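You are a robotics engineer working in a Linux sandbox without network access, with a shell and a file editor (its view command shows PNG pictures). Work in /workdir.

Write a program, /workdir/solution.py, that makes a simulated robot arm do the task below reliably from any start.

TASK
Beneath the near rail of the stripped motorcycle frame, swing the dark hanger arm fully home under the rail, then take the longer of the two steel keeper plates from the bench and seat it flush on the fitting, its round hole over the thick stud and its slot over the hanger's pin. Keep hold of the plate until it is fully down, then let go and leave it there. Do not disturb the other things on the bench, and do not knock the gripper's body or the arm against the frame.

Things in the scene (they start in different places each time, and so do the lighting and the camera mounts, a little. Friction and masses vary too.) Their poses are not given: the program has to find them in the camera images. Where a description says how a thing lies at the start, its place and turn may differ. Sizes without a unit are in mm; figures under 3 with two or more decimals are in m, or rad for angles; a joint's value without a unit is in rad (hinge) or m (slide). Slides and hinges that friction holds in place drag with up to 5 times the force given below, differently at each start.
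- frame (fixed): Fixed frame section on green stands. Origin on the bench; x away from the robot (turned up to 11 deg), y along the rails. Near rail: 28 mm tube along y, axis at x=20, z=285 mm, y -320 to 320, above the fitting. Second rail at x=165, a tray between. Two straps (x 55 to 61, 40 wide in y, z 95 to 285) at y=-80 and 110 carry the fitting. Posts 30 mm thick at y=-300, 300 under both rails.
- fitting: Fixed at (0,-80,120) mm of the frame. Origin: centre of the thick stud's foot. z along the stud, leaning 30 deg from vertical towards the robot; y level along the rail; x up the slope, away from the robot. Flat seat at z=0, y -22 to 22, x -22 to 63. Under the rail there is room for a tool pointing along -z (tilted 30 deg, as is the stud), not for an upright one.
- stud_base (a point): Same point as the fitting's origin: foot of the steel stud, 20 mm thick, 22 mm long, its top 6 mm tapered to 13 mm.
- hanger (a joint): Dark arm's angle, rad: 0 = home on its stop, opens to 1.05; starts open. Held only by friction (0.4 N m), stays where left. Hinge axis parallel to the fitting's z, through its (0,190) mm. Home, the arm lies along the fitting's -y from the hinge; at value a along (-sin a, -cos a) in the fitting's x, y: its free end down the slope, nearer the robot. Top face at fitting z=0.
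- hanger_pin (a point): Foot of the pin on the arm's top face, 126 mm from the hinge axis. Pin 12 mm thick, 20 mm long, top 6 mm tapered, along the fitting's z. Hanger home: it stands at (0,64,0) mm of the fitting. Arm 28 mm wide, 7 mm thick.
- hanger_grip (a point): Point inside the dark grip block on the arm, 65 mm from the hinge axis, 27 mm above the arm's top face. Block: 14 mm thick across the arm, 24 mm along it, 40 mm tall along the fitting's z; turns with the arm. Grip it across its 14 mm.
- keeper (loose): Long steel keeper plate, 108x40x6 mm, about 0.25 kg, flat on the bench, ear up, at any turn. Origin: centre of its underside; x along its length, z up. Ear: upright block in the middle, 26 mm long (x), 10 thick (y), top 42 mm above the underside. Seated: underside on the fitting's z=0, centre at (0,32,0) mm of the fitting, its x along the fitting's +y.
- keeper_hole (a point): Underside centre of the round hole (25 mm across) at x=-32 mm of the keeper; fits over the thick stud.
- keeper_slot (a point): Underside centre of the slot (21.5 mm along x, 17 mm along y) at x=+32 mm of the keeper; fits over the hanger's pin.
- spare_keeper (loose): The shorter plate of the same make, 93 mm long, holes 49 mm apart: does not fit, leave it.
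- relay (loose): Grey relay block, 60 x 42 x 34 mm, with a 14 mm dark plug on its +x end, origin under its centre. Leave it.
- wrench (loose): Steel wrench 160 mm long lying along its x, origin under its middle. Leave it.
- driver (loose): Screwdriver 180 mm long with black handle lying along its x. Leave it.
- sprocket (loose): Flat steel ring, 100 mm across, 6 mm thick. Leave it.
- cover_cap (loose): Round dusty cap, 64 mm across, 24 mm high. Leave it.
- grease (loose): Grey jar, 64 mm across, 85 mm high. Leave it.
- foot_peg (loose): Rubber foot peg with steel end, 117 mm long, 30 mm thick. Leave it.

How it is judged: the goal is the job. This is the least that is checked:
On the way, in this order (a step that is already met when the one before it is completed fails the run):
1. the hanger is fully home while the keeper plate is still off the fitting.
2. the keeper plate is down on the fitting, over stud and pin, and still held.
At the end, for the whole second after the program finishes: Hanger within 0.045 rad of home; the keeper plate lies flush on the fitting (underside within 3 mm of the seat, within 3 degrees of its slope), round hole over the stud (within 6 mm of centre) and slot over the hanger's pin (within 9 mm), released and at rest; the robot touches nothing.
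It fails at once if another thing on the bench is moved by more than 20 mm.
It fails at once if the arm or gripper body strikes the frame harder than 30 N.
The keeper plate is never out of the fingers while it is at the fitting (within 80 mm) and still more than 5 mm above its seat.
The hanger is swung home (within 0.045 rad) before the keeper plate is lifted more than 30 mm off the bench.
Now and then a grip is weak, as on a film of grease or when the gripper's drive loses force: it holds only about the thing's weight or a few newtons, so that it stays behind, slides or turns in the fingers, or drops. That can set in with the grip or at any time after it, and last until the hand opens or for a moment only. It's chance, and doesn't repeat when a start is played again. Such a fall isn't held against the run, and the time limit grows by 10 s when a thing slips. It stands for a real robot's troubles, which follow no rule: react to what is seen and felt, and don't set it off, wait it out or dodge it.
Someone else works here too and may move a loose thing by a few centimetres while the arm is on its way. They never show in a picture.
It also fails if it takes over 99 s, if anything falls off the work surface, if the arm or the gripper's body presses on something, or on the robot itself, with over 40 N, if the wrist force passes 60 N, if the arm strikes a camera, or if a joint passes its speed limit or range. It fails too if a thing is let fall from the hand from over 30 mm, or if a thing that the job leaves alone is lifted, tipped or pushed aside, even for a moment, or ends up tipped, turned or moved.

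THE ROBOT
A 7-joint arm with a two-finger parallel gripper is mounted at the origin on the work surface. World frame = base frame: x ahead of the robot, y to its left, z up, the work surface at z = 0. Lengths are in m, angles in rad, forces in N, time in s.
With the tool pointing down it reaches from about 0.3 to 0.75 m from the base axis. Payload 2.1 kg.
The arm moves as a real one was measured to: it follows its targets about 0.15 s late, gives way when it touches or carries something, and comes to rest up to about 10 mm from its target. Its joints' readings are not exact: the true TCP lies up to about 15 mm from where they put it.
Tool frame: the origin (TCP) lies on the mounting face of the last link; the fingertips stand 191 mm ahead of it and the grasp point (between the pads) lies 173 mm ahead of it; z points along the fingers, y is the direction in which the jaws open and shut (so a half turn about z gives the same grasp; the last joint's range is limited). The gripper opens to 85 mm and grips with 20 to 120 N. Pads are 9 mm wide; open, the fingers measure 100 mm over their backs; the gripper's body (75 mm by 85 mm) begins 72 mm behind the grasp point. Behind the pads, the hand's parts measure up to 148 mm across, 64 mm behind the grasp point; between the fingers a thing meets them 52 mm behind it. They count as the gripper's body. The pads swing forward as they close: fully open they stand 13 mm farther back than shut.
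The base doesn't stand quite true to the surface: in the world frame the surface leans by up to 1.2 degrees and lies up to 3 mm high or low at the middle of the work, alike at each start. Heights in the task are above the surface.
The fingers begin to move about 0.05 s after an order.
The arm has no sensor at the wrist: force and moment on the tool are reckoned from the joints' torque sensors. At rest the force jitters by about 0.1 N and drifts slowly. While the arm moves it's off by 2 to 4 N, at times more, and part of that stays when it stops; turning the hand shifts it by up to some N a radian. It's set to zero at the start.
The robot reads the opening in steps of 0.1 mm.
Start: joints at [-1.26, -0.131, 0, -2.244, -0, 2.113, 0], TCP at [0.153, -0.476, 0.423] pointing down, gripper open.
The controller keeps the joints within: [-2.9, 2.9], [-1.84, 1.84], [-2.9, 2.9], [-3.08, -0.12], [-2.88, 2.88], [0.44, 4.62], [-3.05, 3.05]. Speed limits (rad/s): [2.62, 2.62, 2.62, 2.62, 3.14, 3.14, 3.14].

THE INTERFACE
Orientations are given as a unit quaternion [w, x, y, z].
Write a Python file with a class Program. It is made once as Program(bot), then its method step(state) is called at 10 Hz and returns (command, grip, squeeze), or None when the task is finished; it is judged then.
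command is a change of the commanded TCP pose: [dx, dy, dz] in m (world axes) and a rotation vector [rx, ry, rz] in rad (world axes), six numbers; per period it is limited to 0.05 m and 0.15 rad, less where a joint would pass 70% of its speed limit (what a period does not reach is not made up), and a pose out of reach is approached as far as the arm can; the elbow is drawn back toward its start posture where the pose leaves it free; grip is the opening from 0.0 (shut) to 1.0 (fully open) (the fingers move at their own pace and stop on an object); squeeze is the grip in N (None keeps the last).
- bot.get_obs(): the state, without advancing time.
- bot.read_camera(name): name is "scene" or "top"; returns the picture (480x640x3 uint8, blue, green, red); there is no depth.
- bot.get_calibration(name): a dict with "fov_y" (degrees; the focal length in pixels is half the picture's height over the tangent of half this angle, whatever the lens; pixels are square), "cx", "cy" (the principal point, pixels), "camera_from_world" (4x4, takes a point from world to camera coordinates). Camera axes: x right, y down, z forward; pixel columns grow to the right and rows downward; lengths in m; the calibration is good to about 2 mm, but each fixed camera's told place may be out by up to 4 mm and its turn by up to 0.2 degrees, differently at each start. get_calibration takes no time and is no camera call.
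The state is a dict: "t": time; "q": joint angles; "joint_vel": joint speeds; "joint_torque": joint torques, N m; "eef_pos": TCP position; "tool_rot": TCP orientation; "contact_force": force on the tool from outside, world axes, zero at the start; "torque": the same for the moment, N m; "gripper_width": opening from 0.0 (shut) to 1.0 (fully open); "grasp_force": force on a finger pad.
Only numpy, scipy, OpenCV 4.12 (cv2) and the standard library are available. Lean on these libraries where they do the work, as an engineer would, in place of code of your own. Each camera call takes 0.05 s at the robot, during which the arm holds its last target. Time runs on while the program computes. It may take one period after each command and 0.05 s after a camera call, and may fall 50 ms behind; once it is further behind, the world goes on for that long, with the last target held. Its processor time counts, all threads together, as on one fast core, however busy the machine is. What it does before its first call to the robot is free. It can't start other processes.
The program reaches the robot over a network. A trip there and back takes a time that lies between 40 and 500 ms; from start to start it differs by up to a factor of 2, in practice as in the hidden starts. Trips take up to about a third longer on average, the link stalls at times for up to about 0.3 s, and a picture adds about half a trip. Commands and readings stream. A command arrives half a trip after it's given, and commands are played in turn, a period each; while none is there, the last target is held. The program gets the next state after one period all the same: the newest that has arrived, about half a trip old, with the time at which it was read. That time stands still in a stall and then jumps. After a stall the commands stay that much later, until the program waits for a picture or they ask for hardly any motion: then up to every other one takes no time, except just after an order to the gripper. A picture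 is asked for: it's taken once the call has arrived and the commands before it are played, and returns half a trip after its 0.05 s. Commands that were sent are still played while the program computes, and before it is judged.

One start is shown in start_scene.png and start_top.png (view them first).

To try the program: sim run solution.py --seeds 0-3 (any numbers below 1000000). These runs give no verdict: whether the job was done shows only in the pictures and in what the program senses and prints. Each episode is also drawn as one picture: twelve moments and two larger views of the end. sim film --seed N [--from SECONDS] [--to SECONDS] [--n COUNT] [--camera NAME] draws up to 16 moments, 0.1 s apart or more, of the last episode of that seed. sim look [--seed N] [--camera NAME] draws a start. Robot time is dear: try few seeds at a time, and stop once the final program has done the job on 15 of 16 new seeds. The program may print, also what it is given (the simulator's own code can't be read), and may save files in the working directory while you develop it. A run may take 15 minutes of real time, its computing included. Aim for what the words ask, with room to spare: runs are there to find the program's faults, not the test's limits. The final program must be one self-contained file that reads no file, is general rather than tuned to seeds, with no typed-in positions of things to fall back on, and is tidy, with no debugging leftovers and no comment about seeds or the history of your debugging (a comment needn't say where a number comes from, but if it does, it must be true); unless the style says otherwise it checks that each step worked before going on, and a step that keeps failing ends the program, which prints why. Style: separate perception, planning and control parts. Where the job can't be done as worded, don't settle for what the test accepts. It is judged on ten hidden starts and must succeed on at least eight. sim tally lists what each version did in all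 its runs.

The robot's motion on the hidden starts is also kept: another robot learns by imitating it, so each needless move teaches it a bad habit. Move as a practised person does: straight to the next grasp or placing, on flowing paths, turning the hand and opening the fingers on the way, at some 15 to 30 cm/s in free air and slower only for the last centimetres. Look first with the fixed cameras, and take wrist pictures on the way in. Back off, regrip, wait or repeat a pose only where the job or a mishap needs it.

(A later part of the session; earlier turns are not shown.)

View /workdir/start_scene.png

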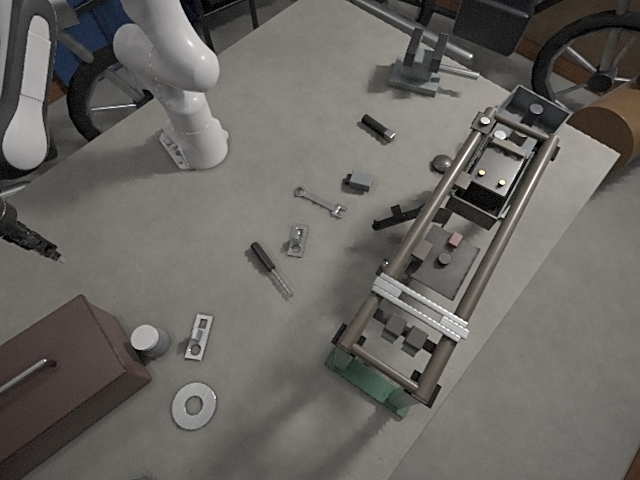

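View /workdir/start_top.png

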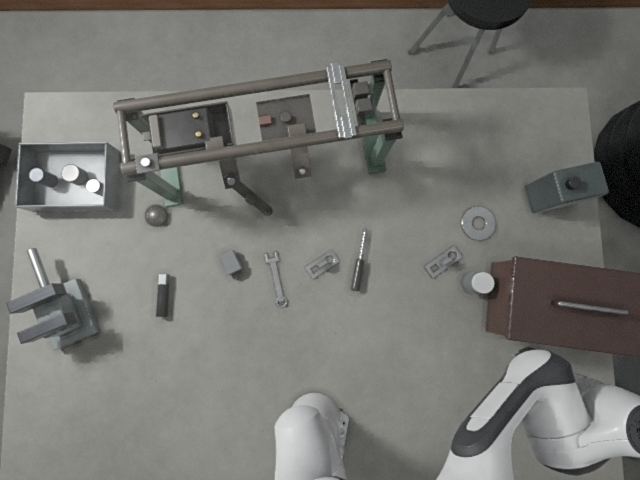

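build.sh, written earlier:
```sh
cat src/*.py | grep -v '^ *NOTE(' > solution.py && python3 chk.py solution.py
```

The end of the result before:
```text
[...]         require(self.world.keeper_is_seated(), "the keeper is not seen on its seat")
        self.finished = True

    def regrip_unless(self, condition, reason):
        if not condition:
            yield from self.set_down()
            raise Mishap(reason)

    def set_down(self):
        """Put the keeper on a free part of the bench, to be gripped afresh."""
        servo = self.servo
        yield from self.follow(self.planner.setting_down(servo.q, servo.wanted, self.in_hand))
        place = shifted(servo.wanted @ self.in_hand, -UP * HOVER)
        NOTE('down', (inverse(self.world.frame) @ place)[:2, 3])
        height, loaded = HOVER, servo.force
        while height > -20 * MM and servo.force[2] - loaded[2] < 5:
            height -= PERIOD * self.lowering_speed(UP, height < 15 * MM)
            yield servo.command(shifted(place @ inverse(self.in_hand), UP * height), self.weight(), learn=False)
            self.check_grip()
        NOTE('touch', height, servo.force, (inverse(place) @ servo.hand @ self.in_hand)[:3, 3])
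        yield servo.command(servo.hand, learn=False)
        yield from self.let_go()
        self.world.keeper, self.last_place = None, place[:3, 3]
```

```bash
cd /workdir && sh build.sh; awk 'length>120' solution.py; grep -n -i -E "NOTE|seed|debug|open\(" solution.py; wc -l solution.py; sim run solution.py --seeds 300-307; sim tally | tail -3
```

```text
1566 solution.py
seed 300: ran (22.87 s, 1.8 s of it while the program computed)
  peaks (forces smoothed over 0.04 s; joint_speed as a share of its limit): {'wrist_N': 34.59, 'joint_speed': 0.35}; upsets: ['keeper was moved 15 mm at 10.3 s']
  printed:
    Done: the hanger is home and the keeper is seated.
seed 301: ran (26.27 s, 2.26 s of it while the program computed)
  peaks (forces smoothed over 0.04 s; joint_speed as a share of its limit): {'wrist_N': 30.16, 'joint_speed': 0.45}; upsets: ['keeper was moved 23 mm at 4.5 s']
  printed:
    Trying again: the keeper slipped out of the fingers.
    Done: the hanger is home and the keeper is seated.
seed 302: ran (20.33 s, 1.72 s of it while the program computed)
  peaks (forces smoothed over 0.04 s; joint_speed as a share of its limit): {'wrist_N': 26.04, 'joint_speed': 0.36}; upsets: ['keeper was moved 35 mm at 3.2 s']
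  printed:
    Done: the hanger is home and the keeper is seated.
seed 303: ran (24.08 s, 3.23 s of it while the program computed)
  peaks (forces smoothed over 0.04 s; joint_speed as a share of its limit): {'wrist_N': 31.05, 'joint_speed': 0.41}
  printed:
    Done: the hanger is home and the keeper is seated.
seed 304: ran (23.31 s, 1.86 s of it while the program computed)
  peaks (forces smoothed over 0.04 s; joint_speed as a share of its limit): {'wrist_N': 29.36, 'joint_speed': 0.37}
  printed:
    Done: the hanger is home and the keeper is seated.
seed 305: ran (23.52 s, 1.9 s of it while the program computed)
  peaks (forces smoothed over 0.04 s; joint_speed as a share of its limit): {'wrist_N': 35.45, 'joint_speed': 0.55}; upsets: ['keeper was moved 32 mm at 3.4 s']
  printed:
    Done: the hanger is home and the keeper is seated.
seed 306: ran (26.28 s, 3.07 s of it while the program computed)
  peaks (forces smoothed over 0.04 s; joint_speed as a share of its limit): {'wrist_N': 33.49, 'joint_speed': 0.44}; upsets: ['keeper was moved 31 mm at 10.5 s']
  printed:
    Done: the hanger is home and the keeper is seated.
seed 307: ran (23.37 s, 1.78 s of it while the program computed)
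  peaks (forces smoothed over 0.04 s; joint_speed as a share of its limit): {'wrist_N': 28.13, 'joint_speed': 0.39}
  printed:
    Done: the hanger is home and the keeper is seated.
seed 300 drawn, picture: /workdir/pics/film_102_300.png
seed 301 drawn, picture: /workdir/pics/film_102_301.png
seed 302 drawn, picture: /workdir/pics/film_102_302.png
seed 303 drawn, picture: /workdir/pics/film_102_303.png
seed 304 drawn, picture: /workdir/pics/film_102_304.png
seed 305 drawn, picture: /workdir/pics/film_102_305.png
seed 306 drawn, picture: /workdir/pics/film_102_306.png
seed 307 drawn, picture: /workdir/pics/film_102_307.png
8 run
version 17, solution.py: 16 runs, on seeds 200-215; peak wrist force 44 N, highest fall 0 mm, largest shift of a thing to be left alone 0 mm
version 18, dev.py: 3 runs, on seeds 24,35,37; peak wrist force 28 N, highest fall 0 mm, largest shift of a thing to be left alone 0 mm
version 19, solution.py as it stands: 8 runs, on seeds 300-307; peak wrist force 36 N, highest fall 0 mm, largest shift of a thing to be left alone 0 mm
```

View /workdir/pics/film_102_301.png

```bash
cd /workdir && sed -n 1,125p src/g_task.py; sed -n '/def _direct_pick/,$p' src/e_plan.py
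```

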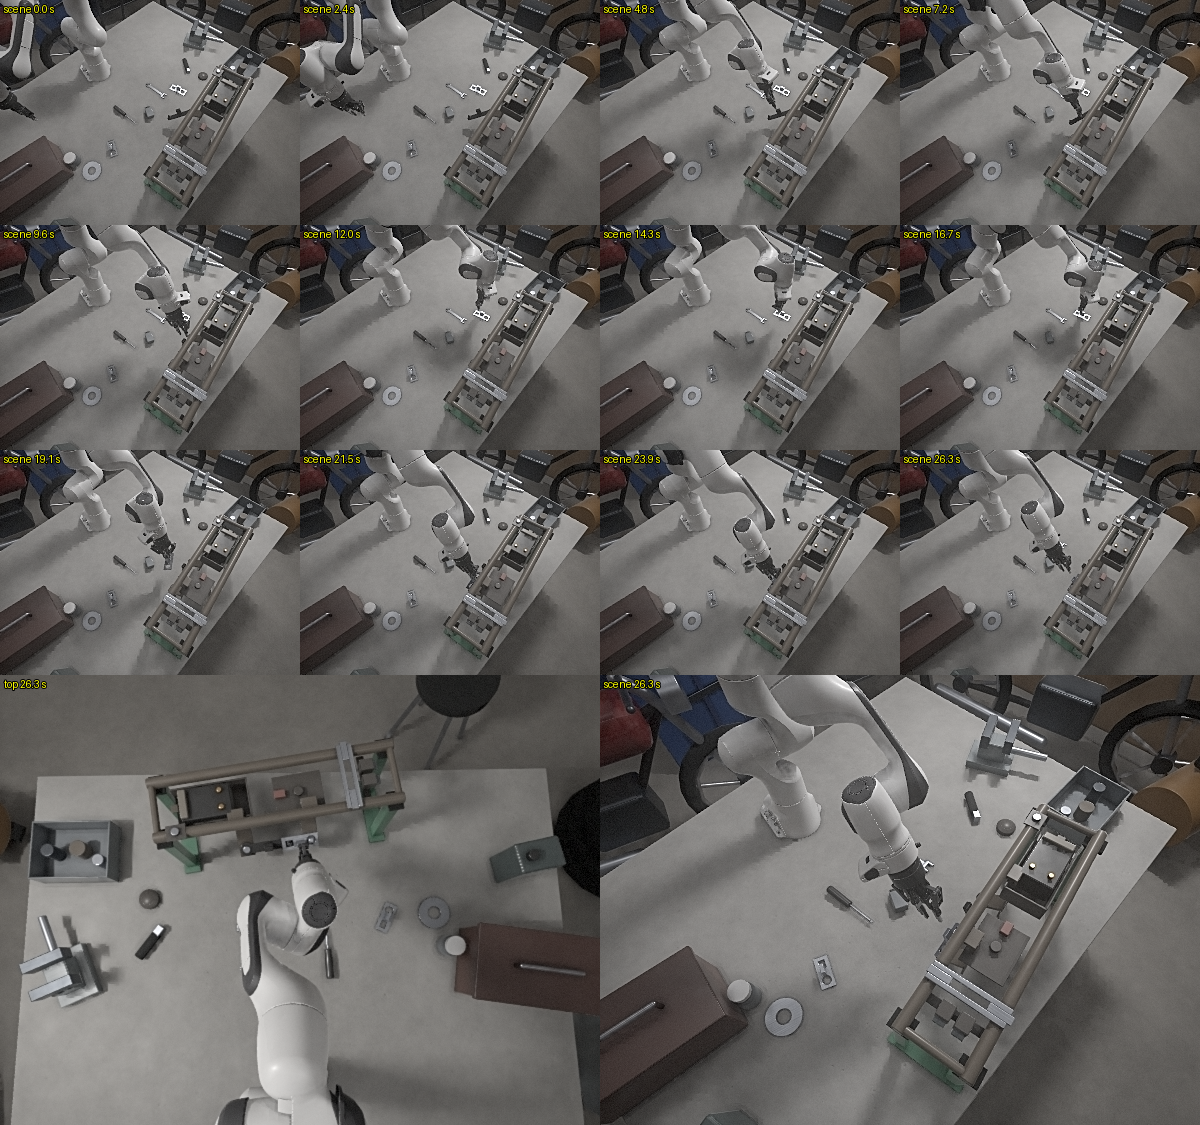

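```text


# ----------------------------------------------------------------------------------------------
# The job: each step is a generator of commands that checks its own outcome
# ----------------------------------------------------------------------------------------------

TRIES = 4
TIME_ALLOWED = 92.0
BUMP = 18.0                         # N; a rise of more than this on a free path is a collision
HOME = 0.04
DOWN = 7 * MM                       # reckoned height of the keeper below which it is past stud and pin


class Mishap(Exception):
    """A step did not work, and may be tried again."""


def require(condition, otherwise):
    if not condition:
        raise Mishap(otherwise)


class Program:
    def __init__(self, bot):
        self.bot = bot
        self.world = Perception({name: bot.get_calibration(name) for name in ("top", "scene")})
        state = bot.get_obs()
        self.servo = Servo(self.world, state)
        self.planner = Planner(self.world, np.array(state["q"]))
        self.in_hand = None         # the keeper's pose in the hand while it is held
        self.last_place = None      # where to look for the keeper while it is not
        self.leave = 0.0            # how far the fingers must back straight off before the next move
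        self.surveyed = self.hanger_home = self.finished = False
        self.orders = self.job()

    def step(self, state):
        self.servo.sense(state)
        if state["t"] > TIME_ALLOWED:
            print("Stopped: out of time.")
            return None
        return next(self.orders, None)

    def next_step(self):
        if not self.surveyed:
            return self.survey
        if not self.hanger_home:
            return self.close_hanger
        return self.pick_keeper if self.in_hand is None else self.seat_keeper

    def job(self):
        failures = Counter()
        while not self.finished:
            step = self.next_step()
            try:
                yield from step()
            except Mishap as mishap:
                NOTE('MISHAP', mishap)
                failures[step] += 1
                if failures[step] == TRIES:
                    print(f"Stopped: {step.__name__} failed {TRIES} times, last because {mishap}.")
                    return
                print(f"Trying again: {mishap}.")
        print("Done: the hanger is home and the keeper is seated.")

    # Motions that the steps share

    def weight(self):
        return UP * (0.0 if self.in_hand is None else KEEPER_WEIGHT)

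    def lowering_speed(self, axis, about_to_touch):
        """The stiffer the arm's posture, the slower."""
        softness = min(1.0, SOFT / self.servo.arm.stiffness_along(axis)[0])
        return softness * (TOUCH_SPEED if about_to_touch else SEATING_SPEED)

    def hold(self, periods, learn=True):
        for _ in range(periods):
            yield self.servo.command(push=self.weight(), learn=learn)

    def check_grip(self):
        if self.in_hand is not None and self.servo.opening < 0.4 * EAR_THICKNESS:
            world, place = self.world, (self.servo.hand @ self.in_hand)[:3, 3]
            if world.keeper is not None and np.linalg.norm(world.keeper[:3, 3] - place) > 0.13:
                world.keeper, self.last_place = None, place
            self.servo.grip, self.in_hand, self.leave = OPENING, None, 0.02
            raise Mishap("the keeper slipped out of the fingers")

    def follow(self, path, settle=False, push=None):
        """Run a path, bearing the load or exerting push; with settle, also wait until the hand is at its end."""
        require(path and path.clearance > -2 * MM, "no clear path within the joints' ranges was found")
        NOTE('path', len(path.poses), float(path.clearance), path.q)
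        servo, limit = self.servo, np.linalg.norm(self.servo.force) + BUMP
        self.leave = 0.0
        for k, T in enumerate(path.poses + path.poses[-1:] * (10 * settle)):
            if k >= len(path.poses) and np.linalg.norm(servo.hand[:3, 3] - T[:3, 3]) < 4 * MM:
                break
            yield servo.command(T, self.weight() if push is None else push)
            self.check_grip()
            if np.linalg.norm(servo.force) > limit and k > LAG:
                yield servo.command(servo.hand, self.weight(), learn=False)
                self.leave = 0.03
                raise Mishap("the hand ran into something")
        NOTE('end', k - len(path.poses), (inverse(servo.wanted) @ servo.hand)[:3, 3] * 1e3, servo.q)

    def move(self, goal, arrive=0.0):
        path = self.planner.transfer(self.servo.q, self.servo.wanted, goal, self.leave, arrive)
        yield from self.follow(path, settle=arrive > 0)

    def take_pictures(self):
        shots = {}
        for name in self.world.cameras:
            image = self.bot.read_camera(name)
            self.servo.sense(self.bot.get_obs())
            shots[name] = image, self.servo.state["q"]
        self.world.take_in(shots, self.servo.opening)

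    def look(self):
        """Take pictures once the hand has slowed, and correct its pose from them."""
        yield from self.hold(2)
        for _ in range(8):
            if self.servo.speed() < 0.08:
                break
            yield from self.hold(1)
        self.take_pictures()
        NOTE('look', _, self.servo.speed())
        before = self.servo.hand
    def _direct_pick(self, q, start, keeper, leave):
        """The grasp from which the keeper can be seated soonest, and gently."""
        options, good_enough = [], False
        for rank, pair in enumerate(islice(self.keeper_grasps(keeper, (0, 15, 28), (0, 10, 20)), 5)):
            for grasp in pair:
                in_hand = pinched(keeper, grasp)
                reach = self.transfer(q, start, grasp, leave, 0.035)
                onward = reach and abs(reach.q[2]) < ELBOW_OUT and self.carry(reach.q, grasp, in_hand)
                if onward and min(reach.clearance, onward.clearance) > CLEARANCE / 2:
                    seating = self._seating_cost(onward.q, in_hand)
                    options.append((reach.cost + onward.cost + seating + 2 * rank, Pick(grasp, reach, True)))
                    good_enough |= seating < 5
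            if good_enough:
                break
        return min(options, key=lambda option: option[0])[1] if options else None

    def nearest_upright_pick(self, q, start, keeper, leave):
        """The least leaning grasp that can be reached, whether or not it suits the carry to the fitting."""
        options = []
        for pair in islice(self.keeper_grasps(keeper, (0, 15, 28, 40, 50, 60, 68), (0, 10, 20, 30, 40)), 6):
            reaches = [(grasp, self.transfer(q, start, grasp, leave, 0.035)) for grasp in pair]
            options += [Pick(grasp, reach, False) for grasp, reach in reaches if reach and reach.clearance > 2 * MM]
            if any(option.reach.clearance > CLEARANCE / 2 for option in options):
                break
        return min(options, key=lambda option: (option.reach.clearance <= CLEARANCE / 2, option.reach.cost),
                   default=None)

    def setting_down(self, q, start, in_hand):
        """The path that brings the held keeper above a free place nearby in front of the frame."""
        now = inverse(self.world.frame) @ start @ in_hand
        yaw = np.arctan2(now[1, 0], now[0, 0])
        spots = np.array(list(product(np.arange(-0.3, -0.1, 0.02), np.arange(-0.36, 0.37, 0.02),
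                                      np.arange(-120, 121, 20) * DEG)))
        places = self.world.frame @ np.array([planar(x, y, yaw + turn) for x, y, turn in spots])
        axis = apply(inverse(in_hand), np.outer((0.06, 0.1, 0.14, 0.28), -UP))     # the hand's, up to the wrist
        footprint = np.r_[SPINE, axis[axis[:, 2] < 0.09] * (1, 1, 0)]
        from_base = np.linalg.norm(apply(places, [(0, 0, 0), axis[-1]])[..., :2], axis=2).min(axis=1)
        costs = (np.linalg.norm(spots[:, :2] - now[:2, 3], axis=1) + 0.05 * np.abs(spots[:, 2])
                 + 2 * np.maximum(0.36 - from_base, 0)
                 + 20 * np.maximum(ROOM - self.world.room_at(apply(places, footprint)), 0))
        hovers = (shifted(place @ inverse(in_hand), UP * HOVER) for place in places[np.argsort(costs)[:60:4]])
        return clearest(self.transfer(q, start, hover, load=in_hand) for hover in hovers)

    def to_viewpoint(self, q, start, leave, pick, keeper):
        """The path to the hand pose nearest the grasp's approach that leaves the keeper in the cameras' view."""
        outward, sideways = -self.world.frame[:3, 0], self.world.frame[:3, 1]
        spots = apply(keeper, KEEPER_POINTS * (1.2, 1.5, 1))
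        eyes = [camera.eye for camera in self.world.cameras.values()]

        def in_view(bodies, eye):
            return ~np.any([body.hides(apply(inverse(T), spots), apply(inverse(T), eye)) for body, T in bodies], axis=0)

        open_to = [in_view(self.world.fixed_bodies(), eye) for eye in eyes]
        options = []
        for out, side in ((0, 0), (0.04, 0), (0.02, 0.05), (0.02, -0.05), (0.08, 0), (0.05, 0.09), (0.05, -0.09),
                          (0.12, 0), (0.1, 0.12), (0.1, -0.12)):
            T = shifted(backed_off(pick.grasp, 0.07), out * outward + side * sideways)
            T[2, 3] = max(T[2, 3], keeper[2, 3] + (0.125 if out else 0.08))
            strays = side * T[1, 3] > 0 and abs(T[1, 3]) > 0.33
            if strays or self._clearance(apply(T, HAND_POINTS)) < 1.5 * CLEARANCE:
                continue
            robot = robot_bodies(self._joints_along(pick.reach.q, [T], [0.0])[0], OPENING)
            shares = [np.mean(clear & in_view(robot, eye)) for clear, eye in zip(open_to, eyes)]
            options.append((max(shares) + 0.3 * min(shares), T))
            if options[-1][0] > 0.85:
                break
        return clearest(self.transfer(q, start, T, leave) for _, T in sorted(options, key=lambda option: -option[0]))

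    def standing_back(self, q, start, leave, place):
        """The path to an upright hand pose that hides little of the bench around a place, wrist bent down."""
        spin, away = to_coordinates(start, 0)[5], -np.copysign(0.2, place[1])
        turns = np.sign(q[6]) * np.array([0, 1.2, -1.2])
        goals = (from_coordinates([self.world.frame[0, 3] - depth, place[1] + side, 0.2, 0, 0, spin + turn])
                 for side, depth, turn in product((away, -away), (0.22, 0.15), turns))
        paths, fallbacks = tee(self.transfer(q, start, goal, leave) for goal in goals)
        return clearest(path for path in paths if path and path.q[5] < np.pi) or clearest(fallbacks)

    def over_seat(self, in_hand, height, offset=(0, 0)):
        return self.world.frame @ SEATED @ pose((*offset, height)) @ inverse(in_hand)

    def lining_up(self, q, start, in_hand):
        """From the showing pose onto the stud's axis, and down it to just above the stud."""
        bend = [self.over_seat(in_hand, height * MM) for height in (52, 42)]
        return self.path(q, start, [(bend, NEAR_SPEED), ([self.over_seat(in_hand, 26 * MM)], SEATING_SPEED)])


def pinched(keeper, hand):
    """The keeper's pose in the hand once the jaws have squared its ear up between them."""
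    T = inverse(hand) @ keeper
    centred = T @ EAR
    across = np.array([0, np.sign(T[1, 1]), 0])
    square = Rotation.align_vectors([across], [T[:3, 1]])[0].as_rotvec()
    return displaced(centred, np.r_[0, -centred[1, 3], 0, square]) @ inverse(EAR)
```

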